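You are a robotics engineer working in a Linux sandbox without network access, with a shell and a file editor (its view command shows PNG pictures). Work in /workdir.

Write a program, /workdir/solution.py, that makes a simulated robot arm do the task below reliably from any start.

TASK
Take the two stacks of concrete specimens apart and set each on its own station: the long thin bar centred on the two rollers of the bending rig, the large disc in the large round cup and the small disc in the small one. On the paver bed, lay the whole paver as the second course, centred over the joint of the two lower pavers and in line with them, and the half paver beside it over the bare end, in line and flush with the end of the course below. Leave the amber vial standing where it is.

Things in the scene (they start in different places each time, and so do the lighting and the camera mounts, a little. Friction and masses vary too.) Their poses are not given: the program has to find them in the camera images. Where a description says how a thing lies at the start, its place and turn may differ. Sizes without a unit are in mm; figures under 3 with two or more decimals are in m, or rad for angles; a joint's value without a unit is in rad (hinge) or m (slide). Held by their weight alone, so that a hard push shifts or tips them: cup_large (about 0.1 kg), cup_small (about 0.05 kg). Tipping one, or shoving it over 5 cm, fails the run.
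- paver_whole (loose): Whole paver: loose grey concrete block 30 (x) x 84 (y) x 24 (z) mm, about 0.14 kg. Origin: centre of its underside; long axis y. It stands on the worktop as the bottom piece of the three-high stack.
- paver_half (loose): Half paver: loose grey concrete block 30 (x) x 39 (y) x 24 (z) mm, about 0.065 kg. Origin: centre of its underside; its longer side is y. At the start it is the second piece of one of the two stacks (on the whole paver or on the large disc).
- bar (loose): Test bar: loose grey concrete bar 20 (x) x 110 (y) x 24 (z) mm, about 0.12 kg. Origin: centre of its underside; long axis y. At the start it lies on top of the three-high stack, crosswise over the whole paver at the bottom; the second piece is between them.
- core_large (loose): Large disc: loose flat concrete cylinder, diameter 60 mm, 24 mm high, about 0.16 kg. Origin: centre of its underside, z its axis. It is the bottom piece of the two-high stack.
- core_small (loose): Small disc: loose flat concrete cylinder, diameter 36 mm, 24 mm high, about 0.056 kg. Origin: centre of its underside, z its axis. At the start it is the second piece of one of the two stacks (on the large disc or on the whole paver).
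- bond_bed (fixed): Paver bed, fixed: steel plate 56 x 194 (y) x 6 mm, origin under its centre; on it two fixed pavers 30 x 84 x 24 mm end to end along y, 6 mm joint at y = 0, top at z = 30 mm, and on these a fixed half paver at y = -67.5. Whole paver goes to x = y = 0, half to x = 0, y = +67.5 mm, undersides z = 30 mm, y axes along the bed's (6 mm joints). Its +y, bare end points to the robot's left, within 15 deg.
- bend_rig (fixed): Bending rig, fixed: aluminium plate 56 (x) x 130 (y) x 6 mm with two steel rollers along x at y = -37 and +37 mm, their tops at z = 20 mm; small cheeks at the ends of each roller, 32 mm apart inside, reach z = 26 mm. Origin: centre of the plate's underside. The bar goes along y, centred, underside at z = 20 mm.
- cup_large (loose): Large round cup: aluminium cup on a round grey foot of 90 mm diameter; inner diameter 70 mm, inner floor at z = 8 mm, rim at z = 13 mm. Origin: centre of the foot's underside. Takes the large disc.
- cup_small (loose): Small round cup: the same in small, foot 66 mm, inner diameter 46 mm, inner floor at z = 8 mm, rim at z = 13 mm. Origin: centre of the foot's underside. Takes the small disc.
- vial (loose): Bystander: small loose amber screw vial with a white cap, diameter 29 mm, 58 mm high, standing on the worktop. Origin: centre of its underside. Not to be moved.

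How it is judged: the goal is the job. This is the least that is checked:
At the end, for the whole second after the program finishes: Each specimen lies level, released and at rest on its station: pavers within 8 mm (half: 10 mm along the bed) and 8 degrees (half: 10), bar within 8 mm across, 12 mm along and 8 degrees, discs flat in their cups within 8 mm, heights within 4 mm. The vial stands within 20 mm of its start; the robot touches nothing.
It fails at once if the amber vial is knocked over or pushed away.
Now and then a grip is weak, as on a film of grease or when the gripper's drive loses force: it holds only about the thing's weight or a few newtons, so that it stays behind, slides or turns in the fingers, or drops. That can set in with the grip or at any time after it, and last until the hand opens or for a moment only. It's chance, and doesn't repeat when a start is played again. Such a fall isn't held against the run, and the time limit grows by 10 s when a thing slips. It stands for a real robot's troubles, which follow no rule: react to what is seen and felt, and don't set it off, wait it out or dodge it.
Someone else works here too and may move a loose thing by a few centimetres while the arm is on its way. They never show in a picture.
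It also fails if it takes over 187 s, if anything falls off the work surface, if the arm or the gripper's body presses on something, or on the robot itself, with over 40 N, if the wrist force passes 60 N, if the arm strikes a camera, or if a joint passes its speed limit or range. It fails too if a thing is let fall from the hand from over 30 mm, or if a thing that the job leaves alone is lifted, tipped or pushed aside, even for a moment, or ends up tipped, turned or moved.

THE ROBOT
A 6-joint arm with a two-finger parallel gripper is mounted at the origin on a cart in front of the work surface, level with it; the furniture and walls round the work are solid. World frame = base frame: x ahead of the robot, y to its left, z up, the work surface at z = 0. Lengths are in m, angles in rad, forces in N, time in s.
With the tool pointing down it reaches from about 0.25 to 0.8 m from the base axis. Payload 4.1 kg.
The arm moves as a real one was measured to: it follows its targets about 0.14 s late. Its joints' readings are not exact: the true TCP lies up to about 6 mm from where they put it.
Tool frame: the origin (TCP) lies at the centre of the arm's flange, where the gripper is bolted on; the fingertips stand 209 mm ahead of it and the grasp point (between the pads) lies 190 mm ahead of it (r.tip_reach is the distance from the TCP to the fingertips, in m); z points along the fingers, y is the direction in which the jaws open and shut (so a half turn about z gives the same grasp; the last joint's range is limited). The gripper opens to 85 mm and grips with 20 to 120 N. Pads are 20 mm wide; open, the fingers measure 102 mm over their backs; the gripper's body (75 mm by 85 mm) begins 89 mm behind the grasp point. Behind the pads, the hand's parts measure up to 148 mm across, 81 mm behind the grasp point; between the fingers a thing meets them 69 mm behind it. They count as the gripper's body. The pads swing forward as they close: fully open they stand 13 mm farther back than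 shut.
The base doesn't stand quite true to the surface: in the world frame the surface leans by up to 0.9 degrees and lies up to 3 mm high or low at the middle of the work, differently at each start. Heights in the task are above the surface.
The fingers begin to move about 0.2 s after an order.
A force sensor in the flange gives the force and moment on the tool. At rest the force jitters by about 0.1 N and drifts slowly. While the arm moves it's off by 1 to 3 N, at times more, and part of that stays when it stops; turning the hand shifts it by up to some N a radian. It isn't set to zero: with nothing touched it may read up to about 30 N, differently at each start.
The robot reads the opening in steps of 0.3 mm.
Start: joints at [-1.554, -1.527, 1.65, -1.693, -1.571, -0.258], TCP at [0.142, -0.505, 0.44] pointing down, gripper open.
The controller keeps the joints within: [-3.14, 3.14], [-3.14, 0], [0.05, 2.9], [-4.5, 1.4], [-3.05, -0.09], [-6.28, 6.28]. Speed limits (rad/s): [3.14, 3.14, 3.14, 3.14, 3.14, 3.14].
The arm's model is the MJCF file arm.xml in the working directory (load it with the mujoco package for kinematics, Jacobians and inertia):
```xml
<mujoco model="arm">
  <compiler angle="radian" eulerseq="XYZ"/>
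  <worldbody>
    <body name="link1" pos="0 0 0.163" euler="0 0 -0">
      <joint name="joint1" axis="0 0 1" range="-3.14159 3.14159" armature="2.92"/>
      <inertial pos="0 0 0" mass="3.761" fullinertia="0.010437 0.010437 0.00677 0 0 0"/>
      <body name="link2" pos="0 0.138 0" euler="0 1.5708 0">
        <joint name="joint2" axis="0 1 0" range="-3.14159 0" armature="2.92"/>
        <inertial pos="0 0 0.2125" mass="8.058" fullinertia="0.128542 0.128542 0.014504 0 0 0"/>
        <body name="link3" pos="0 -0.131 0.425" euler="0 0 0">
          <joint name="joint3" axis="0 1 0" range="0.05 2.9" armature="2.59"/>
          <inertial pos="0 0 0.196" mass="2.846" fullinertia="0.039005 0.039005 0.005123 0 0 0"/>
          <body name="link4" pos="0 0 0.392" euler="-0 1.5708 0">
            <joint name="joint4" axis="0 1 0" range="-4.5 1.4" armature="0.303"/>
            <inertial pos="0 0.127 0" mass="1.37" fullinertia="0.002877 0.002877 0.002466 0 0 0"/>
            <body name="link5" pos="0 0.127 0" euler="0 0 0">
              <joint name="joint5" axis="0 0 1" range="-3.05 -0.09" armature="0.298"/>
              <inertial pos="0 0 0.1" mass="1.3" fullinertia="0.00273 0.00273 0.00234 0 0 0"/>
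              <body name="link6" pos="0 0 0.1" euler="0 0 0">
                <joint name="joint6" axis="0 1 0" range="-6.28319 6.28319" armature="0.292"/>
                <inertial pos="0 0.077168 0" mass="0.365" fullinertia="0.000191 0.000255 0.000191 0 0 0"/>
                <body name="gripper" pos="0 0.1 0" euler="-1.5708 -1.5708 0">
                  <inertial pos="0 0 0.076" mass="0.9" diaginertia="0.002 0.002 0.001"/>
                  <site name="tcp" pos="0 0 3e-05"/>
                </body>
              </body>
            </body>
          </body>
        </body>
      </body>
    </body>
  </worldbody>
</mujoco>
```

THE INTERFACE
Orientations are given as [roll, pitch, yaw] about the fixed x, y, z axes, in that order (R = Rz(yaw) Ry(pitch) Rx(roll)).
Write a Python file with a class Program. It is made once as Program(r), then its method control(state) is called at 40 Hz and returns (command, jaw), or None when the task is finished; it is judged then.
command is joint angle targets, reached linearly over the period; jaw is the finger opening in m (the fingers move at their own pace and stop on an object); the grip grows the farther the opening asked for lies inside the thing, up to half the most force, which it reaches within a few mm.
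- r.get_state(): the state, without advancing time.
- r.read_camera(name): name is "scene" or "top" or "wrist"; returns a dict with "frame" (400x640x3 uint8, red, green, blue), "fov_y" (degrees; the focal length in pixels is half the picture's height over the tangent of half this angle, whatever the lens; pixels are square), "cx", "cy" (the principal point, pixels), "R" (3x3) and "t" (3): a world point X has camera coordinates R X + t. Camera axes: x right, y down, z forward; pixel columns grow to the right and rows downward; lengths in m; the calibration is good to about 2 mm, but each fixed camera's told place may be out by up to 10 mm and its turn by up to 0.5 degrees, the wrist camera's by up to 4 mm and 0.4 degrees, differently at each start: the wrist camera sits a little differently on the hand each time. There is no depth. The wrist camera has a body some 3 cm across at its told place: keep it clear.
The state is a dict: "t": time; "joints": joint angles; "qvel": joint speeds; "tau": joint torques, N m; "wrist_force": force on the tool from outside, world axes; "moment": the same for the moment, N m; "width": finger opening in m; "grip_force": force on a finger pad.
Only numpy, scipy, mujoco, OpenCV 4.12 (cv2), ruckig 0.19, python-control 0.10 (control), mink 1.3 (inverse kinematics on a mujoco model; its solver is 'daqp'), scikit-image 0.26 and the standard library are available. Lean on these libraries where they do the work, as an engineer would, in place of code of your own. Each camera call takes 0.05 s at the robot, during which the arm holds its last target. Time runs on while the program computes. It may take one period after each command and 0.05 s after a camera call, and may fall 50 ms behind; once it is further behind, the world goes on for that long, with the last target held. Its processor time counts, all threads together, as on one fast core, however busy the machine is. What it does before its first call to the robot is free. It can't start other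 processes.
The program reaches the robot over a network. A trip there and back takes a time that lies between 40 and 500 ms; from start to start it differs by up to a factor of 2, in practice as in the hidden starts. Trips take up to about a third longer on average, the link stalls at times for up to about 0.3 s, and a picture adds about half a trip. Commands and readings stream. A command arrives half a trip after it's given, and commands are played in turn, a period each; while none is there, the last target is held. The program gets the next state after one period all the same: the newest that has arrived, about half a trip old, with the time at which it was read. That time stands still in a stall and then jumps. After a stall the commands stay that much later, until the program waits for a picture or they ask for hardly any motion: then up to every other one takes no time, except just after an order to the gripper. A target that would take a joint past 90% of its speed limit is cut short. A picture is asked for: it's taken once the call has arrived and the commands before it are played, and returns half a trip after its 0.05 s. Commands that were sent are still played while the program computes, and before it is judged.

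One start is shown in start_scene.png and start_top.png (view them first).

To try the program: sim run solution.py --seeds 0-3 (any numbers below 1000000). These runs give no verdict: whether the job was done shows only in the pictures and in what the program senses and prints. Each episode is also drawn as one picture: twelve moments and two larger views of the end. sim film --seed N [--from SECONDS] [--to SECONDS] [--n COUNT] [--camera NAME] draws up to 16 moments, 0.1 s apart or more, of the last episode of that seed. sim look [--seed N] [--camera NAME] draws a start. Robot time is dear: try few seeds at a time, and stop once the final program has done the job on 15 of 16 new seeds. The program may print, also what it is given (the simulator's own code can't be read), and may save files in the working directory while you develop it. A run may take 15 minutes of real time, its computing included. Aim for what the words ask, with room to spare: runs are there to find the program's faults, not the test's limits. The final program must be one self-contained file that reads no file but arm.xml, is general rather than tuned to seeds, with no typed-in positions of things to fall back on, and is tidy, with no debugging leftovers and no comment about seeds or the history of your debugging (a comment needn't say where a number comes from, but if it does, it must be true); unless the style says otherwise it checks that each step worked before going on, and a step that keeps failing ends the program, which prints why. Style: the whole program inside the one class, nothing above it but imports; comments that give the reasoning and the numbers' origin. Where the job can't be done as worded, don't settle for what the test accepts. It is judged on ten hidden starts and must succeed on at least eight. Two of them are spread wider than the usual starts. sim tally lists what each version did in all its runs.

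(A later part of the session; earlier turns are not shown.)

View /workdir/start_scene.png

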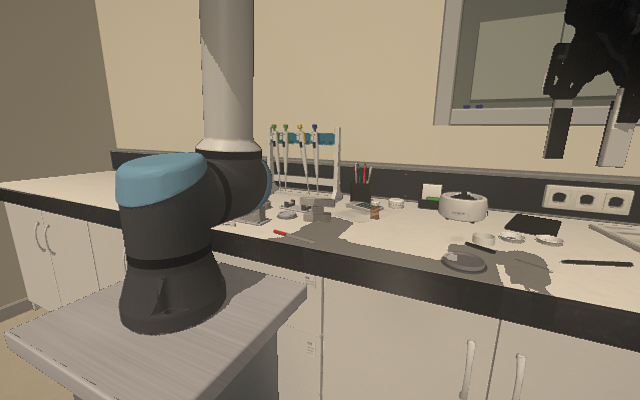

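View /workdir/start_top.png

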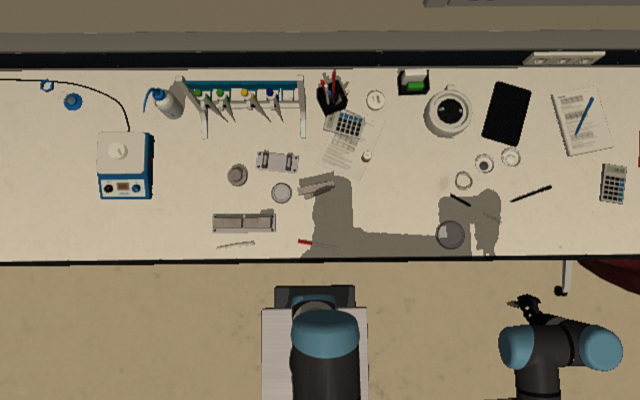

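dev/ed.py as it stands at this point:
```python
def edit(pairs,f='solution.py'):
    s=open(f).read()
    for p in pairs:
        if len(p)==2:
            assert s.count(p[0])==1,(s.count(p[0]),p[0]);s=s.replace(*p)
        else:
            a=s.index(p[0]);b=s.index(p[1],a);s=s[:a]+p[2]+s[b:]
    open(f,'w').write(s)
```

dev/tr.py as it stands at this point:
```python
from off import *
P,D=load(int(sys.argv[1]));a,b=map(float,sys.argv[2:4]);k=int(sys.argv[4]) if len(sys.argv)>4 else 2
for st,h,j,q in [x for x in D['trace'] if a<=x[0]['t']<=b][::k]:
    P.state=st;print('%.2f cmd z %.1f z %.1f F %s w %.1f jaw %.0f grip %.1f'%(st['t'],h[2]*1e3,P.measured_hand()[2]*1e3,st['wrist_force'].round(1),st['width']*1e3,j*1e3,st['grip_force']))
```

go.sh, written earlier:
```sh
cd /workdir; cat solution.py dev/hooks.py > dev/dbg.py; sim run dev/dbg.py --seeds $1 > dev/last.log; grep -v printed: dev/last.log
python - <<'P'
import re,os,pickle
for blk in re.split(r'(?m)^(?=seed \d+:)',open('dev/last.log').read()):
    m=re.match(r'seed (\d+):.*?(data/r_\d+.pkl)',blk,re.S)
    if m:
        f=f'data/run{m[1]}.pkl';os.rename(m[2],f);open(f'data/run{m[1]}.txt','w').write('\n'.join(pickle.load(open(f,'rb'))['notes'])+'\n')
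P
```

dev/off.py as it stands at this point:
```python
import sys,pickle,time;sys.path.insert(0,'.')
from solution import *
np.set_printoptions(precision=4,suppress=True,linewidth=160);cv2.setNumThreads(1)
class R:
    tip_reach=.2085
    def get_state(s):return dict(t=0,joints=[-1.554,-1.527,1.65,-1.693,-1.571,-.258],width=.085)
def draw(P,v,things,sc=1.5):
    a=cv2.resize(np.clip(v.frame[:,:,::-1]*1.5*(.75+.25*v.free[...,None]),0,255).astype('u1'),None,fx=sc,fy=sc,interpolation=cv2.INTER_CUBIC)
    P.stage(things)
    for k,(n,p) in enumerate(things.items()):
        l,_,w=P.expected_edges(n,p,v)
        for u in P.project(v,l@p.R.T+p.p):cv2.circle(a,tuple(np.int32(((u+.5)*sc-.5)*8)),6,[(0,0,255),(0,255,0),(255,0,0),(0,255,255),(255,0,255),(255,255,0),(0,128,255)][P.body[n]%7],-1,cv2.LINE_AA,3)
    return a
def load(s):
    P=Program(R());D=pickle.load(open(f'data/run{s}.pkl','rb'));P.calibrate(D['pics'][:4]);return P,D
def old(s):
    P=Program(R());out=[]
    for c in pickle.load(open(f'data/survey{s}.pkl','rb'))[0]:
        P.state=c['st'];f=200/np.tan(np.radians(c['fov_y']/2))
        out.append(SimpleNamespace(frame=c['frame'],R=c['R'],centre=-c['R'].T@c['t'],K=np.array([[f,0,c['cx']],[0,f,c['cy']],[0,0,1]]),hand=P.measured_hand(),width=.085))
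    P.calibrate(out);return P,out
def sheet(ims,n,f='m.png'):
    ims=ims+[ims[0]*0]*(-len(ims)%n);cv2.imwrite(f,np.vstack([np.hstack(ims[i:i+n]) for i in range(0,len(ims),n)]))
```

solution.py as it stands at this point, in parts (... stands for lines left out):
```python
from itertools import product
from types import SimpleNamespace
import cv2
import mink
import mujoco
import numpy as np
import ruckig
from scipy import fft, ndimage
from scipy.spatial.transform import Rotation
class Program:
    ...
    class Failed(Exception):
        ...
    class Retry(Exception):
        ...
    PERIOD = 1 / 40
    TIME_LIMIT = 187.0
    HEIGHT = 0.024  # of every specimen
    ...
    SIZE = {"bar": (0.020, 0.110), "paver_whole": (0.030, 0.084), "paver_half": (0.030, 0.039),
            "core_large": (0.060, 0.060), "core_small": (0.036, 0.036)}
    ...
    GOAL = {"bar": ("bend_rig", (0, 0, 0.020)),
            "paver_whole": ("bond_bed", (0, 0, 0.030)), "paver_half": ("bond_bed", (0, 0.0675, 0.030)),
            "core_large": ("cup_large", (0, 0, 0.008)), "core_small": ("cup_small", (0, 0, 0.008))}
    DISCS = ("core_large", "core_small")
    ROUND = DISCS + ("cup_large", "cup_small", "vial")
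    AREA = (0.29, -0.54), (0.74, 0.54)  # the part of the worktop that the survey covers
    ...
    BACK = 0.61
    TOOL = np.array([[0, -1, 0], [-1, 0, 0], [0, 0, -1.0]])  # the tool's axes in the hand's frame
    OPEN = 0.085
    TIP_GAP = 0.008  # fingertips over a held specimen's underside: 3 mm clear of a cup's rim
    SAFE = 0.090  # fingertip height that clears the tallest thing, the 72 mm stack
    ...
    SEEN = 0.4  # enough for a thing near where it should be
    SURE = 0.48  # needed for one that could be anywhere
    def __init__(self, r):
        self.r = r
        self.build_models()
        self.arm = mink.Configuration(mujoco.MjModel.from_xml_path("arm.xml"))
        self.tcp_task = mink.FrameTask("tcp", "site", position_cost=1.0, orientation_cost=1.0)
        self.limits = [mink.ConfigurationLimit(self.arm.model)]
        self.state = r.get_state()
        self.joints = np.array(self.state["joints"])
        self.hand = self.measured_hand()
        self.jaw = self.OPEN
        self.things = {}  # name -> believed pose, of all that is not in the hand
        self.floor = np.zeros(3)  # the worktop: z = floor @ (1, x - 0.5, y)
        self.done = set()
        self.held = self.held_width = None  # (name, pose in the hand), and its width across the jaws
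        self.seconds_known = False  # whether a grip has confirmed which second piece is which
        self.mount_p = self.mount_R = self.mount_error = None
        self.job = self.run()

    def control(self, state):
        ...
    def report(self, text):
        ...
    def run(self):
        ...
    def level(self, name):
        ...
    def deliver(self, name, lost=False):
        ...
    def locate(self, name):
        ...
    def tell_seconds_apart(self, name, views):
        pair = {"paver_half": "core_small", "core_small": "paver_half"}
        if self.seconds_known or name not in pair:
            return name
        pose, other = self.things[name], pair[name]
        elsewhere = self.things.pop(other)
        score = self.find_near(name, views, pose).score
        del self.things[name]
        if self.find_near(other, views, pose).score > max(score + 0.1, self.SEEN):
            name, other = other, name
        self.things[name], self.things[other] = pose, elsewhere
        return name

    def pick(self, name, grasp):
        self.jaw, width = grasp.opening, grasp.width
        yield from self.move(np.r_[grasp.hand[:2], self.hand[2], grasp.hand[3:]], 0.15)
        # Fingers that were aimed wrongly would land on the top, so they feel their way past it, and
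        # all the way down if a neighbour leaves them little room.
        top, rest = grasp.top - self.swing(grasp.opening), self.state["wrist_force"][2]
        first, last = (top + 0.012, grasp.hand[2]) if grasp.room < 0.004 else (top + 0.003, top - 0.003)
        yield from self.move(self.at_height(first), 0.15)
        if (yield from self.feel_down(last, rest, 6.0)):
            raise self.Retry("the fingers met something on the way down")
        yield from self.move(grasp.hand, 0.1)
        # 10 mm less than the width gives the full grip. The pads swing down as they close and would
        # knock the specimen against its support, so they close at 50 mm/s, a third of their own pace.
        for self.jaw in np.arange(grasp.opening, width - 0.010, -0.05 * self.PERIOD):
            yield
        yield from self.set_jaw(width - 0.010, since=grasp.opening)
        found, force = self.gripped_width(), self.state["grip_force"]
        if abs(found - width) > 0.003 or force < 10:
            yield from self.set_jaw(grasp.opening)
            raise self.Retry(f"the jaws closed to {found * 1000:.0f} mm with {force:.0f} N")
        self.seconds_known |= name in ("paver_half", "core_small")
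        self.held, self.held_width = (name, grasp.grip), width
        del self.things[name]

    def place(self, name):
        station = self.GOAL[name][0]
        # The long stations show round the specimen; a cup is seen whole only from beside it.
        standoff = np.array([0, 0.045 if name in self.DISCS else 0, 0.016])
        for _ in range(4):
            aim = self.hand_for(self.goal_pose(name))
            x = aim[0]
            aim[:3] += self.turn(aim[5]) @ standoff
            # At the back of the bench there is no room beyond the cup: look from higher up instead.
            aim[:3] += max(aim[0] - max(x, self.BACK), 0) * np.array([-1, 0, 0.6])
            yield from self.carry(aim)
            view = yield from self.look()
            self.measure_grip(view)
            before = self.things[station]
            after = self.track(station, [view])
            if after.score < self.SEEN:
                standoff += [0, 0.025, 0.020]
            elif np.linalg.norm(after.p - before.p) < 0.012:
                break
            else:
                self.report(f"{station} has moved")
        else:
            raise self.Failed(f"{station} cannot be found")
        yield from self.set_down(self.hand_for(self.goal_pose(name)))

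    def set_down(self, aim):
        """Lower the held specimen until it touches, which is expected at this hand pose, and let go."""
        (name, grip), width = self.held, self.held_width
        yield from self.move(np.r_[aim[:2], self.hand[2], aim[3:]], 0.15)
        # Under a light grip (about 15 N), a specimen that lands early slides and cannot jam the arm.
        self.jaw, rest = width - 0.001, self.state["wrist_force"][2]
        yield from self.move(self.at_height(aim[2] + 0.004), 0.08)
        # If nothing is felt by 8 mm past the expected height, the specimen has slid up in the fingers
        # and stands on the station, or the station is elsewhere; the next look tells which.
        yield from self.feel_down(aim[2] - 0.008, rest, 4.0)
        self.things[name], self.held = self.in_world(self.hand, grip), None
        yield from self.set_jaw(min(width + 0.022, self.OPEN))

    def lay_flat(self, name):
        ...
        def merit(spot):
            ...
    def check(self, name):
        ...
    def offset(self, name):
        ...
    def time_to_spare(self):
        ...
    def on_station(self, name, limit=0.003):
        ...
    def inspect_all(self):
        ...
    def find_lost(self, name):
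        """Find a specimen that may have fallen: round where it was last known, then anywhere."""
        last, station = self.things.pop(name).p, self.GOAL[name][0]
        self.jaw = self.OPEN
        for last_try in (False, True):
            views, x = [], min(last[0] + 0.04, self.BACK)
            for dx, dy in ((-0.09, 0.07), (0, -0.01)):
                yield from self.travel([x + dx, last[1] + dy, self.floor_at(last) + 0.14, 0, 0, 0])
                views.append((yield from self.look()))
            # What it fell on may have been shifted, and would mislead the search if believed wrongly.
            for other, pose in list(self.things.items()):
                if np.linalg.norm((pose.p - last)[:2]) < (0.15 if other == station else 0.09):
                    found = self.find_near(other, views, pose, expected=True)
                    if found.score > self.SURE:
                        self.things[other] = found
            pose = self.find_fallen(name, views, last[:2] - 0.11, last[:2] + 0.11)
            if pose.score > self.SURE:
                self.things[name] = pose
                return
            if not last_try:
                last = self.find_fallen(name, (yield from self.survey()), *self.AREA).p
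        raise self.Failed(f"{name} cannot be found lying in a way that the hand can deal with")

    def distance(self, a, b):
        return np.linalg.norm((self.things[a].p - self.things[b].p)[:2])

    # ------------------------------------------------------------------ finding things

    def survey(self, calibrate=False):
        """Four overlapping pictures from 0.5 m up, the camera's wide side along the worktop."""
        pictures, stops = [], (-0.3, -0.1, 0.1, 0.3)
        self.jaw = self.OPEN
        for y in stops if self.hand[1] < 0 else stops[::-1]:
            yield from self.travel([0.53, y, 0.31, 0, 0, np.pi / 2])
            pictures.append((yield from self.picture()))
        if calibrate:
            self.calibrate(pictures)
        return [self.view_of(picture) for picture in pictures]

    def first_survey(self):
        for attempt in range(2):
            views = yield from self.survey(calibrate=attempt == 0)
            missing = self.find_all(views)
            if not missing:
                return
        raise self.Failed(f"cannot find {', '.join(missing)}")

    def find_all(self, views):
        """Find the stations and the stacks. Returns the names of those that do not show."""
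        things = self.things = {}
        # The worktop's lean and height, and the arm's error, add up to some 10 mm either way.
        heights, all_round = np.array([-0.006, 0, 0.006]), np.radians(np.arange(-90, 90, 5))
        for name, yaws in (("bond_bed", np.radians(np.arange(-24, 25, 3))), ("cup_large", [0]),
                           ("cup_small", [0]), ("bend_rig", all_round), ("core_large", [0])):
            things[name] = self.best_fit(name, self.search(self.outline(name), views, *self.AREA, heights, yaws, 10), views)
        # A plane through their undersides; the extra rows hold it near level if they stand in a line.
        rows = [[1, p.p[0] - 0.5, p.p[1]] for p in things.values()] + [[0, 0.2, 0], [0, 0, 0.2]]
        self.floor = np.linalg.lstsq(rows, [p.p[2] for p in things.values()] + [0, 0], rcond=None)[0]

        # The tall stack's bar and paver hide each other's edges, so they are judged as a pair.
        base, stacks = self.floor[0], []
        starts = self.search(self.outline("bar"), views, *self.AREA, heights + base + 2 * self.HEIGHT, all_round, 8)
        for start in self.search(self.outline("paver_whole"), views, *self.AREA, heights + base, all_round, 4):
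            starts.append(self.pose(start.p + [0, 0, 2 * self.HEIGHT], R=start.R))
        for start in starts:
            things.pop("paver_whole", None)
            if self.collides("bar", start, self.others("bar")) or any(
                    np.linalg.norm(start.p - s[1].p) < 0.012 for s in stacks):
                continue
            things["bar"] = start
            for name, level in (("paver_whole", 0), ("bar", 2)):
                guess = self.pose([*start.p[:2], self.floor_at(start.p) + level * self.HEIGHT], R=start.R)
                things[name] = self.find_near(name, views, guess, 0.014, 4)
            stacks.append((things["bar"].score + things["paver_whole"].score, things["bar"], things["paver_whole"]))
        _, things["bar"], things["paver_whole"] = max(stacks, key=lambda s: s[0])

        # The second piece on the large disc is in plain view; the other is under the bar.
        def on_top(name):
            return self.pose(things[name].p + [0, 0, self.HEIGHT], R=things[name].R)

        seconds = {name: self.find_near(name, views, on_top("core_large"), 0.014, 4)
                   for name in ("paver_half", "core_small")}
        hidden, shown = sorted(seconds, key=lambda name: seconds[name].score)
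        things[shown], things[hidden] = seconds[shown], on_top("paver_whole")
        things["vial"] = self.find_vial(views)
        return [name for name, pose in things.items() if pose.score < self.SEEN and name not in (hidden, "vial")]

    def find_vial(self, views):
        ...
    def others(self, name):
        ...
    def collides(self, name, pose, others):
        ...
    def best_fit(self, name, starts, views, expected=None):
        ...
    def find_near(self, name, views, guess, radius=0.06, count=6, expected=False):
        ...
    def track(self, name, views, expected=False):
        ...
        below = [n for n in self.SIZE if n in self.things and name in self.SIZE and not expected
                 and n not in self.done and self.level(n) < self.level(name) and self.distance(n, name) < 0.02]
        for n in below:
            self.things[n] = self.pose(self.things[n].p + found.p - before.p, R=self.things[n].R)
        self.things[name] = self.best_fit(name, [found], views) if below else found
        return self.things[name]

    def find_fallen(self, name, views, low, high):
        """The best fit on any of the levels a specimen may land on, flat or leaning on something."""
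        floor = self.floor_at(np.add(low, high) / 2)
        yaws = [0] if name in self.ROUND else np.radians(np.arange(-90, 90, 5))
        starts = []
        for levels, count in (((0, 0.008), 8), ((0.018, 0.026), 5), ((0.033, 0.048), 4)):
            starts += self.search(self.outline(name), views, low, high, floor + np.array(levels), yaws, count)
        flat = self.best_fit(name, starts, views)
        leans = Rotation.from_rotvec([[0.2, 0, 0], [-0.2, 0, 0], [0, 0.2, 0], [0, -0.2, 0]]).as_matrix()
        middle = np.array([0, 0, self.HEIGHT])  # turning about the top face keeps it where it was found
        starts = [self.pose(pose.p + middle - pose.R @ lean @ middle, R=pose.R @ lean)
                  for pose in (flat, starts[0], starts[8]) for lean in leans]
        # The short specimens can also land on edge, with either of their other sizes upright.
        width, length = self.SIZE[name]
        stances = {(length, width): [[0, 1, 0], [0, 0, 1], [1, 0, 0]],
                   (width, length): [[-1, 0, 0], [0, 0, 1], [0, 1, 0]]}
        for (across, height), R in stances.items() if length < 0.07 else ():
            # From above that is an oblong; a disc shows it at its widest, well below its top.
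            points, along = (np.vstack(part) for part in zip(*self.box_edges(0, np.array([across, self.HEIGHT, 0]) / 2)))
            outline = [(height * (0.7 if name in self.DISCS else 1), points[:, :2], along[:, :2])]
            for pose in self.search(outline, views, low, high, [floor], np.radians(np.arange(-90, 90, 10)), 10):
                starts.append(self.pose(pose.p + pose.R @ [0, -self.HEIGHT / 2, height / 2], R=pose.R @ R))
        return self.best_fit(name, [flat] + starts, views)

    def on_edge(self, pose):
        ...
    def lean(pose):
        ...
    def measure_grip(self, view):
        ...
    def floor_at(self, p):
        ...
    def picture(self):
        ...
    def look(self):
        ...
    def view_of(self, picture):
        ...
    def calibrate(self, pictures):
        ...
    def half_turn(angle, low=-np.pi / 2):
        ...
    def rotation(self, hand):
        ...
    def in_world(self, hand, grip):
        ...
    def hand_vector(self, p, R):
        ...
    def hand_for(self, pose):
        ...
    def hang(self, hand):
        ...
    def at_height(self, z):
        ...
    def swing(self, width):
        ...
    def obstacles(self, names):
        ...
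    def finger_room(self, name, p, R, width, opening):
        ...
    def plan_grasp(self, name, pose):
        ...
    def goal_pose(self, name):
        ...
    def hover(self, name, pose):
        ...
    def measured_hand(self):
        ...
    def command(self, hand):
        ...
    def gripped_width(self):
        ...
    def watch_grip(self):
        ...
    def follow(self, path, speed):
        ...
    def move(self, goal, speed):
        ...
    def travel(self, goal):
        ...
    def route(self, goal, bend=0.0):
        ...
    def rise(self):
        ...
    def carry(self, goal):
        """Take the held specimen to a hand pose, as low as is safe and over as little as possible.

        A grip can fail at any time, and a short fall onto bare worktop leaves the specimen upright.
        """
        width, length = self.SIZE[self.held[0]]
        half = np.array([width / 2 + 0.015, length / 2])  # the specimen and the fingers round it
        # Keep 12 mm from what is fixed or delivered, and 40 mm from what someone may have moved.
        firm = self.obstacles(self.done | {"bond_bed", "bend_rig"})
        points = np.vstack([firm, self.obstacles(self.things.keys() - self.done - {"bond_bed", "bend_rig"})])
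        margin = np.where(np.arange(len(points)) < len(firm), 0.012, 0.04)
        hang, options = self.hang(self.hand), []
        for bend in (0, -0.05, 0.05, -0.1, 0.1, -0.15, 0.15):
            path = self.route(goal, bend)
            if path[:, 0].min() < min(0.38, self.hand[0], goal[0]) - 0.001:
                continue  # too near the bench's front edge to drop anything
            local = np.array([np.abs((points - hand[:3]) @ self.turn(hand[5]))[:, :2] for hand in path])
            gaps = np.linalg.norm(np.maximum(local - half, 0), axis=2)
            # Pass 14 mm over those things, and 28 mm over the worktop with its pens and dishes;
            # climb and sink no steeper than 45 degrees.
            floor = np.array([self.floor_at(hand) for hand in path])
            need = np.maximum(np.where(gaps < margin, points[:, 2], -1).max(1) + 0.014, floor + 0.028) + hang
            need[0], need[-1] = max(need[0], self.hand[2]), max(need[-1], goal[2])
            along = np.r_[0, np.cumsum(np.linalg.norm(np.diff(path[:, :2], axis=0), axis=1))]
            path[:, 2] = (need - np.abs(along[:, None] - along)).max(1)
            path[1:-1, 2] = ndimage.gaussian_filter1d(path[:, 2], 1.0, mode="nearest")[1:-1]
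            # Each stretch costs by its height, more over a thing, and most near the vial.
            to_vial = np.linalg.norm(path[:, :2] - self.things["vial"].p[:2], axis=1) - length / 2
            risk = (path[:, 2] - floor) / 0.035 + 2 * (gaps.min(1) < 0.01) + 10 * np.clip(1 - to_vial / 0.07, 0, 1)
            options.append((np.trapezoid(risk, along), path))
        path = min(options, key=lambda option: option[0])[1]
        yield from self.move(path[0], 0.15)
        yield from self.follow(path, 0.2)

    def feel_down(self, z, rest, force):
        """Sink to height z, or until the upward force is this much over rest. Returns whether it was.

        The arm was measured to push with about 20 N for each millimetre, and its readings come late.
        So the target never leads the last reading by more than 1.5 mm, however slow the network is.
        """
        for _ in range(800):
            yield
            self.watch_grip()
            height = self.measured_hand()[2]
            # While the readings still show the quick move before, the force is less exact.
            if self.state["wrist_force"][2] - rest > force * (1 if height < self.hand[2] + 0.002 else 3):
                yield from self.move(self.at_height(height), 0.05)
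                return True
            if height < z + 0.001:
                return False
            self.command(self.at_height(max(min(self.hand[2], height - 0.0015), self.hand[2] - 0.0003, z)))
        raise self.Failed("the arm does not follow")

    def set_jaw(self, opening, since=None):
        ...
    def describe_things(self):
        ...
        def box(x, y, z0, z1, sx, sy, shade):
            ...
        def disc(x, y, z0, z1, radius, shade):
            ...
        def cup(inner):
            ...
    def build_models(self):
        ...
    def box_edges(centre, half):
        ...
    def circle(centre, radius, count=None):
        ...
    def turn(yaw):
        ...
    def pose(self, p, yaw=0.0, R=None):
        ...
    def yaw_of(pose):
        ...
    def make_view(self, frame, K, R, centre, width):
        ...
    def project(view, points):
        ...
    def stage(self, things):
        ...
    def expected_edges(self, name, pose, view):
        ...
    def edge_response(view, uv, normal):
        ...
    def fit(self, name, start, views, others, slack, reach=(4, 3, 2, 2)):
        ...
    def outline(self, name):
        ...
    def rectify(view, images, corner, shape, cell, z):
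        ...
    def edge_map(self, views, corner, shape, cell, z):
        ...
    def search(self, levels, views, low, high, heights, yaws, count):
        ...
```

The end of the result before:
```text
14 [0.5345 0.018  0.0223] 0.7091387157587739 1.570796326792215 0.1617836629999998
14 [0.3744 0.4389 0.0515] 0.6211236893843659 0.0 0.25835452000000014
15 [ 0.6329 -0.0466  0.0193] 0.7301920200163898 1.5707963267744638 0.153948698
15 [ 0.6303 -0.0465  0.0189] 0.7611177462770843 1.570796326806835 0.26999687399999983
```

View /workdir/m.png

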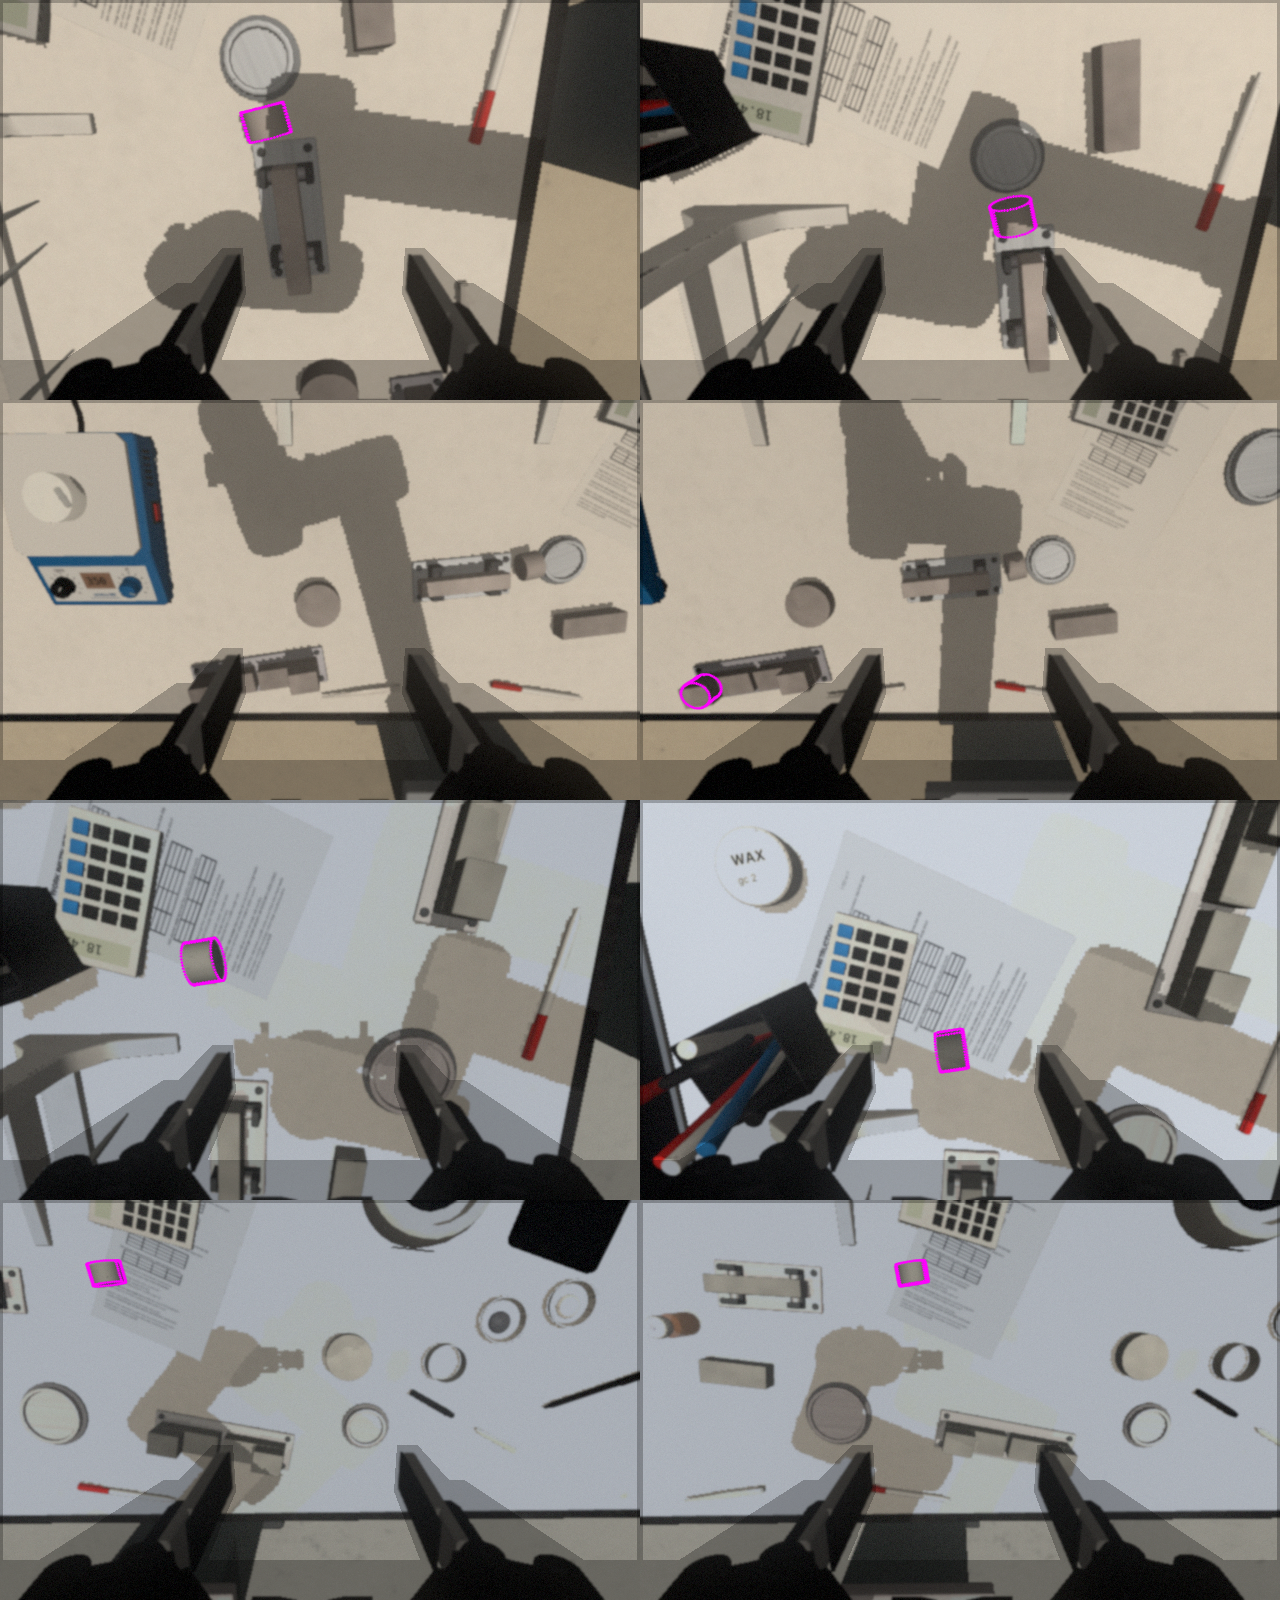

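```bash
cd /workdir; cat > dev/e9.py <<'EOF'
from ed import edit
edit([
("    def survey(self","        if calibrate:",'''    def survey(self, calibrate=False, mirrored=False):
        """Five overlapping pictures from 0.5 m up, the camera's wide side along the worktop.

        They zigzag, because the fingers hide the front of the bench from a view that takes in its back.
        """
        pictures, stops = [], list(enumerate(np.linspace(-0.32, 0.32, 5)))
        self.jaw = self.OPEN
        for i, y in stops if self.hand[1] < 0 else stops[::-1]:
            yield from self.travel([0.46 if (i + mirrored) % 2 else 0.54, y, 0.31, 0, 0, np.pi / 2])
            pictures.append((yield from self.picture()))
'''),
("self.survey(calibrate=attempt == 0)","self.survey(calibrate=attempt == 0, mirrored=attempt == 1)"),
("(yield from self.survey()), *self.AREA).p","(yield from self.survey()), *self.AREA, highest=0.008).p"),
("    def find_fallen(self, name, views, low, high):","    def find_fallen(self, name, views, low, high, highest=0.048):"),
("        starts = []\n        for levels, count in","        leans =",'''        groups = [self.search(self.outline(name), views, low, high, floor + np.array(levels), yaws, 8)
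                  for levels in ((0, 0.008), (0.018, 0.026), (0.033, 0.048)) if levels[1] <= highest]
        flat = self.best_fit(name, sum(groups, []), views)
'''),
("for pose in (flat, starts[0], starts[8]) for lean in leans]","for pose in [flat] + [group[0] for group in groups] for lean in leans]"),
])
edit([("D['pics'][:4]","D['pics'][:4 if abs(D['pics'][1].hand[0]-.53)<.001 else 5]")],'dev/off.py')
EOF
python dev/e9.py; bash dev/go.sh 13-15 dev/inject.py;  bash dev/go.sh 118; bash dev/go.sh 120
```

```text
seed 13: stopped at 48.17 s: the force at the wrist passed 60 N (48.17 s, 3.78 s of it while the program computed)
  peaks (forces smoothed over 0.04 s; joint_speed as a share of its limit): {'wrist_N': 61.16, 'joint_speed': 0.31}; upsets: ['cup_large was moved 32 mm at 13.9 s']
      23.0 s  INJECT bar
      24.0 s  bar: it slipped out of the fingers
      36.5 s  bar: the jaws closed to 23 mm with 59 N
seed 14: ran (144.7 s, 3.98 s of it while the program computed)
  peaks (forces smoothed over 0.04 s; joint_speed as a share of its limit): {'wrist_N': 25.83, 'joint_speed': 0.55}
      29.8 s  bar lies 0.3 mm and 0.6 deg from its place
      47.5 s  paver_half lies 0.2 mm and 0.3 deg from its place
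      65.1 s  core_small lies 0.6 mm and 0.0 deg from its place
      75.1 s  INJECT paver_whole
      76.0 s  paver_whole: it slipped out of the fingers
      97.1 s  paver_whole lies 0.4 mm and 0.0 deg from its place
     107.6 s  INJECT core_large
     108.5 s  core_large: it slipped out of the fingers
     142.4 s  finished: all five specimens seen on their stations
    data/r_67442270.pkl
seed 15: ran (129.3 s, 4.72 s of it while the program computed)
  peaks (forces smoothed over 0.04 s; joint_speed as a share of its limit): {'wrist_N': 31.98, 'joint_speed': 0.44}
      26.1 s  bar lies 0.2 mm and 0.3 deg from its place
      41.9 s  paver_half lies 0.4 mm and 0.1 deg from its place
      52.0 s  INJECT core_small
      52.7 s  core_small: it slipped out of the fingers
      71.9 s  core_small lies 0.5 mm and 0.0 deg from its place
      81.6 s  INJECT paver_whole
      82.3 s  paver_whole: it slipped out of the fingers
     101.4 s  paver_whole lies 1.8 mm and 0.0 deg from its place
     126.8 s  finished: all five specimens seen on their stations
    data/r_70081278.pkl
seed 13 drawn, picture: /workdir/pics/film_43_13.png
seed 14 drawn, picture: /workdir/pics/film_43_14.png
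seed 15 drawn, picture: /workdir/pics/film_43_15.png
3 run
seed 118: ran (108.66 s, 4.1 s of it while the program computed)
  peaks (forces smoothed over 0.04 s; joint_speed as a share of its limit): {'wrist_N': 41.71, 'joint_speed': 0.49}; upsets: ['cup_large was moved 15 mm at 88.9 s']
      28.1 s  bar lies 0.4 mm and 0.1 deg from its place
      44.1 s  paver_half lies 0.4 mm and 0.1 deg from its place
      60.6 s  core_small lies 0.4 mm and 0.0 deg from its place
      77.7 s  paver_whole lies 0.3 mm and 0.1 deg from its place
      90.6 s  cup_large has moved
     106.4 s  finished: all five specimens seen on their stations
    data/r_80435303.pkl
seed 118 drawn, picture: /workdir/pics/film_44_118.png
1 run
seed 120: ran (123.29 s, 3.93 s of it while the program computed)
  peaks (forces smoothed over 0.04 s; joint_speed as a share of its limit): {'wrist_N': 28.33, 'joint_speed': 0.55}
      30.7 s  bar lies 0.6 mm and 0.4 deg from its place
      48.5 s  paver_half lies 0.6 mm and 0.5 deg from its place
      67.8 s  core_small lies 0.9 mm and 0.0 deg from its place
      86.8 s  paver_whole lies 1.1 mm and 0.2 deg from its place
     121.4 s  finished: all five specimens seen on their stations
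    data/r_69963501.pkl
seed 120 drawn, picture: /workdir/pics/film_45_120.png
1 run
```

```bash
cd /workdir; cat > dev/pk.py <<'E'
from off import *
from scipy.ndimage import median_filter
for s in eval(sys.argv[1]):
    P,D=load(s);tr=D['trace'];F=np.array([x[0]['wrist_force'] for x in tr])
    d=np.linalg.norm(F-median_filter(F,(161,1)),axis=1);o=[]
    for k in range(5):
        i=d.argmax();o.append('%.1f:%.0fN(jaw %.0f w %.0f)'%(tr[i][0]['t'],d[i],tr[i][2]*1e3,tr[i][0]['width']*1e3));d[max(0,i-40):i+40]=0
    print(s,*o)
E
python dev/pk.py 118,120,14,15; sim film --seed 13 --from 22.5 --to 48.1 --n 16 --camera wrist; cat data/run118.txt | tail -32
```

```text
118 85.7:46N(jaw 50 w 57) 42.0:45N(jaw 52 w 29) 75.6:44N(jaw 52 w 29) 35.3:24N(jaw 20 w 27) 25.9:20N(jaw 42 w 19)
120 84.7:30N(jaw 52 w 29) 46.4:30N(jaw 52 w 29) 28.4:18N(jaw 42 w 19) 39.5:15N(jaw 20 w 27) 65.4:15N(jaw 58 w 35)
14 95.0:27N(jaw 52 w 29) 106.0:27N(jaw 50 w 57) 121.5:26N(jaw 50 w 57) 27.6:23N(jaw 42 w 19) 45.3:23N(jaw 52 w 29)
15 39.9:34N(jaw 52 w 29) 99.4:29N(jaw 52 w 29) 108.5:26N(jaw 50 w 56) 115.7:25N(jaw 82 w 59) 69.7:20N(jaw 58 w 35)
picture: /workdir/pics/part_2_13.png
  60.6   track cup_small [16] sc 0.69 d [-0.2  0.1 -0.1] yaw 0.0
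  60.6   track core_small [16] sc 0.70 d [ 0.2  0.1 -1.4] yaw -90.0
  60.6 s  core_small lies 0.4 mm and 0.0 deg from its place
  63.0   track paver_whole [17] sc 0.84 d [ 0.4  0.3 -1.4] yaw 3.6
  64.5   track paver_whole [17, 18] sc 0.86 d [-0.4  0.1  1.2] yaw 3.8
  67.4   feel False from 6.0 end 0.0 above limit
  72.4   track bond_bed [19] sc 0.62 d [ 0.1 -0.2 -0.7] yaw -7.1
  75.5   feel True from 12.0 end 6.4 above limit
  77.7   track bond_bed [20] sc 0.68 d [-0.1  0.1  0.2] yaw -7.1
  77.7   track paver_whole [20] sc 0.70 d [-0.4  0.2  0.3] yaw -7.0
  77.7 s  paver_whole lies 0.3 mm and 0.1 deg from its place
  79.8   track core_large [21] sc 0.87 d [ 0.5  0.6 -1.6] yaw 0.0
  81.3   track core_large [21, 22] sc 0.86 d [ 0.8 -0.5  1.2] yaw 0.0
  84.3   feel False from 6.0 end 0.0 above limit
  90.6   track cup_large [23] sc 0.76 d [-12.8   5.6  -2. ] yaw -0.0
  90.6 s  cup_large has moved
  91.8   track cup_large [24] sc 0.76 d [ 0.  -0.1 -0.1] yaw -0.0
  94.9   feel True from 12.0 end 7.6 above limit
  97.2   track cup_large [25] sc 0.73 d [-0.2  0.6  0.1] yaw -0.0
  97.2   track core_large [25] sc 0.71 d [-0.5  0.4 -1.3] yaw -0.0
  97.2 s  core_large lies 0.4 mm and 0.0 deg from its place
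 106.4   track bend_rig [26, 27, 28, 29, 30] sc 0.69 d [-0.7 -1.5  0.1] yaw 11.0
 106.4   track bar [26, 27, 28, 29, 30] sc 0.74 d [-0.8 -1.3  0.6] yaw 10.7
 106.4   track bond_bed [26, 27, 28, 29, 30] sc 0.73 d [-1.4  0.2 -0.1] yaw -7.1
 106.4   track paver_whole [26, 27, 28, 29, 30] sc 0.83 d [-1.5 -0.1  0.4] yaw -6.8
 106.4   track bond_bed [26, 27, 28, 29, 30] sc 0.73 d [ 0. -0. -0.] yaw -7.1
 106.4   track paver_half [26, 27, 28, 29, 30] sc 0.82 d [-1.9 -0.9  2.5] yaw -7.3
 106.4   track cup_large [26, 27, 28, 29, 30] sc 0.81 d [-1.   0.1  2.3] yaw -0.0
 106.4   track core_large [26, 27, 28, 29, 30] sc 0.66 d [-1.6 -1.   2.5] yaw -0.0
 106.4   track cup_small [26, 27, 28, 29, 30] sc 0.90 d [-1.8 -1.3 -0.5] yaw 0.0
 106.4   track core_small [26, 27, 28, 29, 30] sc 0.62 d [-1.9 -1.9  2.1] yaw -90.0
 106.4 s  finished: all five specimens seen on their stations
```

```bash
cd /workdir; python dev/tr.py 118 40.9 42.6 2; echo; python dev/tr.py 118 85.3 86.2 1
```

View /workdir/pics/part_2_13.png

```text
40.92 cmd z 36.9 z 38.4 F [1.6 1.2 4.3] w 29.0 jaw 29 grip 15.9
40.97 cmd z 36.7 z 38.2 F [1.5 1.3 3.9] w 29.0 jaw 29 grip 15.9
41.02 cmd z 36.4 z 37.9 F [1.3 1.3 4.4] w 29.0 jaw 29 grip 15.9
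41.07 cmd z 36.3 z 37.8 F [1.2 1.2 4.3] w 29.0 jaw 29 grip 15.9
41.12 cmd z 36.1 z 37.6 F [1.4 1.  4.1] w 29.0 jaw 29 grip 15.9
41.17 cmd z 35.9 z 37.4 F [1.2 1.2 4.3] w 29.0 jaw 29 grip 15.9
41.22 cmd z 35.8 z 37.3 F [1.5 1.  4.1] w 29.0 jaw 29 grip 15.9
41.26 cmd z 35.6 z 37.1 F [1.3 1.1 4.1] w 29.0 jaw 29 grip 15.9
41.32 cmd z 35.4 z 36.9 F [1.3 0.9 3.7] w 29.0 jaw 29 grip 15.9
41.37 cmd z 35.2 z 36.7 F [1.6 1.  3.7] w 29.0 jaw 29 grip 15.9
41.42 cmd z 35.0 z 36.5 F [1.5 1.2 3.9] w 29.0 jaw 29 grip 15.9
41.47 cmd z 34.8 z 36.3 F [1.6 1.2 3.8] w 29.0 jaw 29 grip 15.9
41.52 cmd z 34.7 z 36.2 F [1.8 1.2 3.7] w 29.0 jaw 29 grip 15.9
41.58 cmd z 34.5 z 36.0 F [1.9 0.8 4.2] w 29.0 jaw 29 grip 15.9
41.62 cmd z 34.3 z 35.8 F [2.1 1.1 4. ] w 29.0 jaw 29 grip 15.9
41.67 cmd z 34.3 z 35.7 F [-0.9  2.6 11.2] w 29.0 jaw 29 grip 16.5
41.73 cmd z 34.7 z 35.7 F [-3.6  3.6 17.5] w 29.0 jaw 29 grip 17.0
41.77 cmd z 35.5 z 35.6 F [-5.7  4.2 22.1] w 29.0 jaw 29 grip 17.4
41.83 cmd z 35.7 z 35.6 F [-8.5  5.6 27.9] w 29.0 jaw 29 grip 17.9
41.87 cmd z 35.7 z 35.6 F [-10.5   5.9  32.2] w 29.0 jaw 52 grip 18.3
41.92 cmd z 35.7 z 35.5 F [-13.2   7.1  38.2] w 29.0 jaw 52 grip 18.8
41.98 cmd z 35.7 z 35.5 F [-15.4   7.6  43.1] w 29.0 jaw 52 grip 19.2
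42.00 cmd z 35.7 z 35.5 F [-16.    8.1  44.6] w 29.0 jaw 52 grip 19.3
42.05 cmd z 35.7 z 35.5 F [-13.1   6.7  38.3] w 29.0 jaw 52 grip 18.8
42.12 cmd z 35.7 z 35.6 F [-5.2  3.7 18.3] w 29.0 jaw 52 grip 17.0
42.16 cmd z 35.7 z 35.7 F [-2.3  2.6 11.5] w 29.0 jaw 52 grip 16.4
42.22 cmd z 35.7 z 35.7 F [0.8 1.8 6. ] w 29.0 jaw 52 grip 15.9
42.27 cmd z 35.7 z 35.7 F [1.8 1.5 4.3] w 29.0 jaw 52 grip 15.8
42.32 cmd z 35.7 z 35.7 F [1.9 1.4 4. ] w 29.0 jaw 52 grip 15.7
42.37 cmd z 35.7 z 35.7 F [1.6 1.2 4.3] w 32.7 jaw 52 grip 0.0
42.40 cmd z 35.7 z 35.7 F [1.8 1.1 4.2] w 37.5 jaw 52 grip 0.0
42.47 cmd z 35.7 z 35.7 F [1.8 1.1 4.3] w 47.4 jaw 52 grip 0.0
42.52 cmd z 35.7 z 35.7 F [1.9 1.1 4.2] w 51.8 jaw 52 grip 0.0
42.58 cmd z 35.7 z 35.7 F [1.8 1.  4.2] w 51.8 jaw 52 grip 0.0

85.30 cmd z 5.4 z 5.3 F [0.9 1.  4.4] w 73.3 jaw 50 grip 0.0
85.33 cmd z 5.4 z 5.4 F [1.2 0.9 4.4] w 72.0 jaw 50 grip 0.0
85.35 cmd z 5.4 z 5.4 F [1.3 0.9 4.2] w 70.9 jaw 50 grip 0.0
85.38 cmd z 5.4 z 5.3 F [1.2 0.9 4.1] w 69.6 jaw 50 grip 0.0
85.41 cmd z 5.4 z 5.3 F [1.2 0.9 4.4] w 67.9 jaw 50 grip 0.0
85.43 cmd z 5.4 z 5.4 F [1.1 0.9 4.3] w 66.8 jaw 50 grip 0.0
85.45 cmd z 5.4 z 5.3 F [1.2 0.7 4.3] w 65.8 jaw 50 grip 0.0
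85.47 cmd z 5.4 z 5.4 F [1.2 0.8 4.4] w 64.4 jaw 50 grip 0.0
85.50 cmd z 5.4 z 5.4 F [1.2 0.8 4.4] w 63.4 jaw 50 grip 0.0
85.53 cmd z 5.4 z 5.4 F [1.3 0.7 4.6] w 62.1 jaw 50 grip 0.1
85.55 cmd z 5.4 z 5.4 F [3.1 0.5 5.9] w 60.7 jaw 50 grip 1.0
85.56 cmd z 5.4 z 5.4 F [2.2 0.8 5.2] w 60.4 jaw 50 grip 0.1
85.60 cmd z 5.4 z 5.6 F [-7.4 -7.  32. ] w 58.7 jaw 50 grip 18.7
85.63 cmd z 5.4 z 5.9 F [-8.9 -6.7 35.8] w 57.3 jaw 50 grip 36.5
85.65 cmd z 5.4 z 6.1 F [-11.9 -10.3  47. ] w 56.6 jaw 50 grip 47.4
85.67 cmd z 5.4 z 6.3 F [-10.2  -7.5  40.3] w 56.3 jaw 50 grip 56.5
85.70 cmd z 5.4 z 6.3 F [-9.  -6.5 36.8] w 55.9 jaw 50 grip 56.9
85.73 cmd z 5.4 z 6.4 F [-8.4 -6.5 35.8] w 55.9 jaw 50 grip 57.1
85.76 cmd z 5.4 z 6.4 F [-8.4 -6.4 35.4] w 55.9 jaw 50 grip 57.1
85.78 cmd z 5.4 z 6.4 F [-8.3 -6.2 35.5] w 55.9 jaw 50 grip 57.1
85.80 cmd z 5.4 z 6.4 F [-8.2 -6.3 35.4] w 55.9 jaw 50 grip 57.1
85.83 cmd z 5.4 z 6.4 F [-8.2 -6.1 35.3] w 55.9 jaw 50 grip 57.1
85.84 cmd z 5.4 z 6.4 F [-8.2 -6.1 35.3] w 55.9 jaw 50 grip 57.1
85.88 cmd z 5.4 z 6.4 F [-8.2 -6.3 35.3] w 55.9 jaw 50 grip 57.1
85.90 cmd z 5.5 z 6.4 F [-8.3 -6.1 35.4] w 55.9 jaw 50 grip 57.1
85.92 cmd z 5.9 z 6.4 F [-8.2 -6.4 35.3] w 55.9 jaw 50 grip 57.1
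85.95 cmd z 6.7 z 6.4 F [-8.3 -6.3 35.3] w 55.9 jaw 50 grip 57.1
85.98 cmd z 7.9 z 6.4 F [-8.3 -6.3 35.3] w 55.9 jaw 50 grip 57.1
86.01 cmd z 9.5 z 6.4 F [-8.1 -6.3 35.4] w 55.9 jaw 50 grip 57.1
86.03 cmd z 11.6 z 6.4 F [-8.3 -6.1 35.4] w 55.9 jaw 50 grip 57.1
86.05 cmd z 14.1 z 6.4 F [-8.2 -6.1 35.2] w 55.9 jaw 50 grip 57.1
86.08 cmd z 16.8 z 6.4 F [-8.2 -6.2 35.4] w 55.9 jaw 50 grip 57.1
86.11 cmd z 19.7 z 6.4 F [-8.1 -6.2 35.2] w 55.9 jaw 50 grip 57.1
86.13 cmd z 22.6 z 6.4 F [-8.1 -6.5 35.5] w 55.9 jaw 50 grip 57.1
86.14 cmd z 25.4 z 6.4 F [-8.2 -6.  35.2] w 55.9 jaw 50 grip 57.1
86.17 cmd z 28.0 z 6.4 F [-8.2 -6.2 35.3] w 55.9 jaw 50 grip 57.1
86.19 cmd z 30.3 z 6.4 F [-8.2 -6.2 35.1] w 55.9 jaw 50 grip 57.1
```

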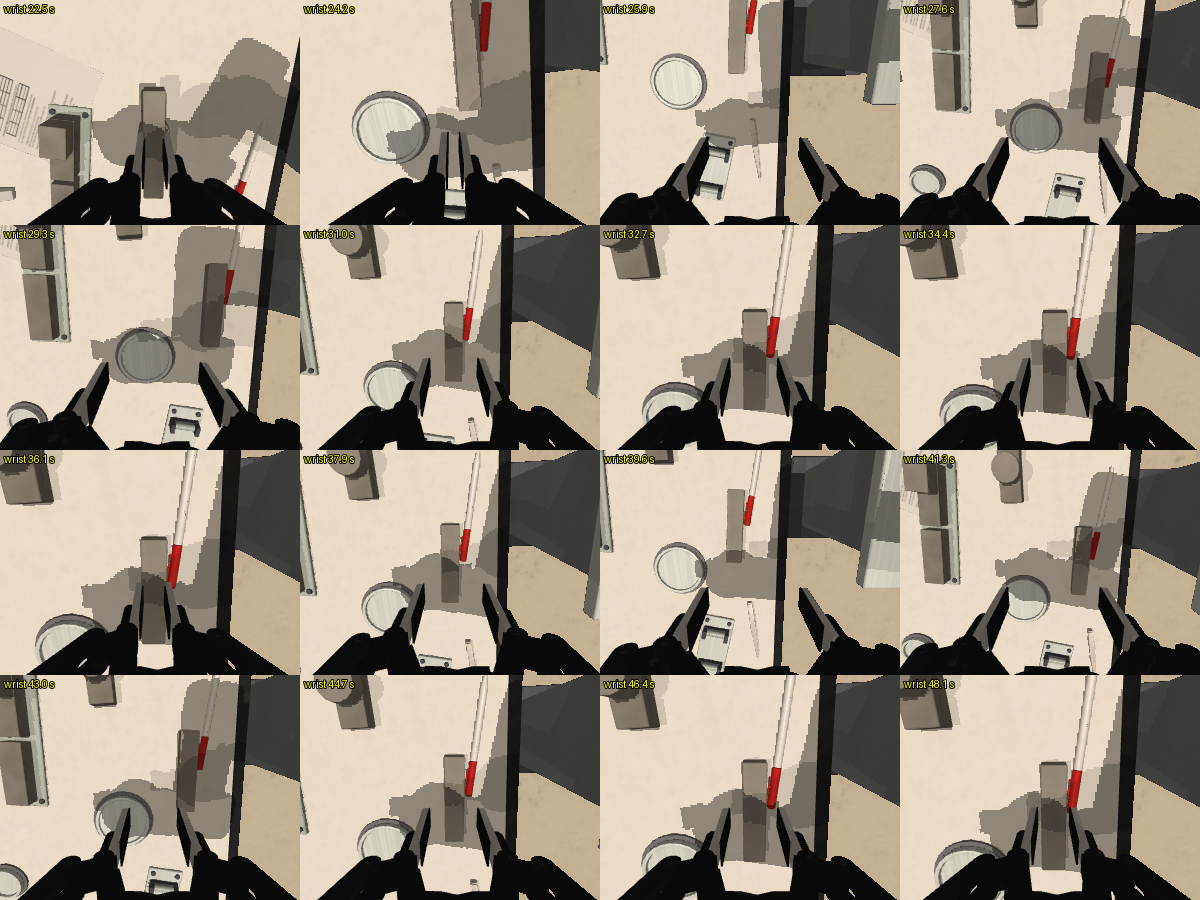

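```bash
cd /workdir; cat > dev/e10.py <<'EOF'
from ed import edit
edit([
("    def pick(self","    def place(",'''    def pick(self, name, grasp):
        self.jaw, width, hand = grasp.opening, grasp.width, grasp.hand.copy()
        yield from self.move(np.r_[hand[:2], self.hand[2], hand[3:]], 0.15)
        # Fingers that were aimed wrongly would land on the top, so they feel their way past it. They
        # feel all the way down beside a close neighbour, or where a fall may have left it by clutter.
        top, rest = grasp.top - self.swing(grasp.opening), self.state["wrist_force"][2]
        yield from self.move(self.at_height(top + (0.010 if grasp.room < 0.004 else 0.002)), 0.15)
        careful = grasp.room < 0.004 or name in self.fallen
        if (yield from self.feel_down(hand[2] if careful else top - 0.003, rest, 6.0)):
            # Grip above what was met, allowing for the pads' swing, if that leaves 7 mm to hold.
            hand[2] = self.hand[2] + self.swing(grasp.opening) - self.swing(width) + 0.001
            if hand[2] - grasp.hand[2] > 0.009:
                raise self.Retry("the fingers met something on the way down")
        yield from self.move(hand, 0.1)
        # The pads swing down as they close and press the specimen on its support. To keep that gentle
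        # they close at 40 mm/s, and to only 2.5 mm inside it, which grips with about 37 N.
        for self.jaw in np.arange(grasp.opening, width - 0.0025, -0.04 * self.PERIOD):
            yield
        yield from self.set_jaw(width - 0.0025, since=grasp.opening)
        found, force = self.gripped_width(), self.state["grip_force"]
        if abs(found - width) > 0.002 or force < 10:
            yield from self.set_jaw(grasp.opening)
            raise self.Retry(f"the jaws closed to {found * 1000:.0f} mm with {force:.0f} N")
        self.seconds_known |= name in ("paver_half", "core_small")
        grip = self.pose(grasp.grip.p - self.rotation(hand).T @ (hand - grasp.hand)[:3], R=grasp.grip.R)
        self.held, self.held_width = (name, grip), width
        self.fallen.discard(name)
        self.picked_from = self.things.pop(name).p

'''),
("        # Under a light grip (about 15 N)","        yield from self.move(self.at_height(aim",'''        # Under a light grip (about 10 N), a specimen that lands early slides and cannot jam the arm.
        self.jaw, rest = width - 0.0006, self.state["wrist_force"][2]
'''),
("with about 20 N for each millimetre","with up to 40 N for each millimetre"),
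("by more than 1.5 mm","by more than 1 mm"),("height - 0.0015","height - 0.001"),("height < z + 0.001","height < z + 0.0008"),
("min(0.38, self.hand[0], goal[0])","min(0.42, self.hand[0], goal[0])"),
("too near the bench's front edge to drop anything","a dropped specimen could roll off the front of the bench"),
("        self.done = set()\n","        self.done = set()\n        self.fallen = set()  # specimens that lie where a fall left them\n        self.picked_from = np.zeros(3)\n"),
("                self.things[name] = pose\n                return\n",'''                self.things[name] = pose
                if dropped and np.linalg.norm(pose.p - self.picked_from) > 0.010:
                    self.fallen.add(name)
                return
'''),
("        last, station = self.things.pop(name).p, self.GOAL[name][0]\n","        last, station = self.things.pop(name).p, self.GOAL[name][0]\n"),
])
s=open('solution.py').read()
s=s.replace("                if dropped and np.linalg.norm(pose.p - self.picked_from) > 0.010:\n                    self.fallen.add(name)\n","")
s=s.replace("        self.fallen = set()  # specimens that lie where a fall left them\n        self.picked_from = np.zeros(3)\n","")
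s=s.replace("        self.fallen.discard(name)\n        self.picked_from = self.things.pop(name).p\n","        del self.things[name]\n")
s=s.replace("careful = grasp.room < 0.004 or name in self.fallen","careful = grasp.room < 0.004 or self.strayed(name)")
s=s.replace("    def place(",'''    def strayed(self, name):
        """Whether a specimen lies on the worktop away from where the stacks stood."""
        p = self.things[name].p
        return hand_over(p)

    def place(''').replace("return hand_over(p)","return p[2] - self.floor_at(p) < 0.04 and np.linalg.norm(self.stack_places - p[:2], axis=1).min() > 0.04").replace("lies on the worktop away from","lies low down, away from")
s=s.replace('        things["vial"] = self.find_vial(views)\n','        self.stack_places = np.array([things[name].p[:2] for name in ("paver_whole", "core_large")])\n        things["vial"] = self.find_vial(views)\n')
s=s.replace("        self.done = set()\n","        self.stack_places = None\n        self.done = set()\n")
open('solution.py','w').write(s)
EOF
python dev/e10.py
cat > dev/edge.py <<'E'

Base2=Program
class Program(Base2):
    """Test only: stands the second pieces on edge, to exercise lay_flat."""
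    def place(s,name):
        if not hasattr(s,'hit'):s.hit=set()
        if name in('core_small','paver_half') and name not in s.hit:
            s.hit.add(name);s.report('STAND '+name)
            pts=s.obstacles(s.things)[:,:2];spot=max(map(np.array,product(np.arange(.42,.6,.02),np.arange(-.34,.31,.02))),key=lambda q:min(np.linalg.norm(pts-q-[0,y],axis=1).min() for y in(0,.04,.08)))
            aim=np.r_[spot,0,np.radians(-52 if name=='core_small' else -63),0,0];aim[2]=s.floor_at(spot)+s.hang(aim)
            yield from s.carry(np.r_[spot,.06,0,0,0]);yield from s.set_down(aim)
            raise s.Retry('stood up')
        yield from super().place(name)
E
bash dev/go.sh 13; bash dev/go.sh 118 dev/edge.py; python dev/pk.py 13,118
```

```text
seed 13: ran (133.93 s, 5.1 s of it while the program computed)
  peaks (forces smoothed over 0.04 s; joint_speed as a share of its limit): {'wrist_N': 15.6, 'joint_speed': 0.59}; upsets: ['cup_large was moved 32 mm at 14.1 s']
      22.6 s  bar: the jaws closed to 30 mm with 0 N
      43.1 s  bar lies 0.5 mm and 0.6 deg from its place
      62.7 s  paver_half lies 0.1 mm and 0.1 deg from its place
      82.0 s  core_small lies 0.3 mm and 0.0 deg from its place
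     100.9 s  paver_whole lies 0.5 mm and 0.0 deg from its place
     113.9 s  cup_large has moved
     131.5 s  finished: all five specimens seen on their stations
    data/r_78794874.pkl
seed 13 drawn, picture: /workdir/pics/film_46_13.png
1 run
seed 118: stopped at 187.01 s: out of time (187.01 s, 4.41 s of it while the program computed)
  peaks (forces smoothed over 0.04 s; joint_speed as a share of its limit): {'wrist_N': 28.32, 'joint_speed': 0.54}
      29.0 s  bar lies 0.4 mm and 0.0 deg from its place
      36.9 s  STAND paver_half
      46.4 s  paver_half: stood up
      69.9 s  paver_half: it stood on edge and has been tipped over
      94.7 s  paver_half lies 0.4 mm and 0.5 deg from its place
     102.9 s  STAND core_small
     111.5 s  core_small: stood up
     134.5 s  core_small: it stood on edge and has been tipped over
     160.9 s  core_small lies 0.5 mm and 0.0 deg from its place
     179.2 s  paver_whole lies 0.3 mm and 0.0 deg from its place
seed 118 drawn, picture: /workdir/pics/film_47_118.png
1 run
13 98.8:17N(jaw 52 w 29) 119.7:16N(jaw 82 w 59) 40.9:16N(jaw 42 w 19) 60.6:14N(jaw 52 w 29) 109.5:12N(jaw 57 w 58)
118 85.7:46N(jaw 50 w 57) 42.0:45N(jaw 52 w 29) 75.6:44N(jaw 52 w 29) 35.3:24N(jaw 20 w 27) 25.9:20N(jaw 42 w 19)
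```

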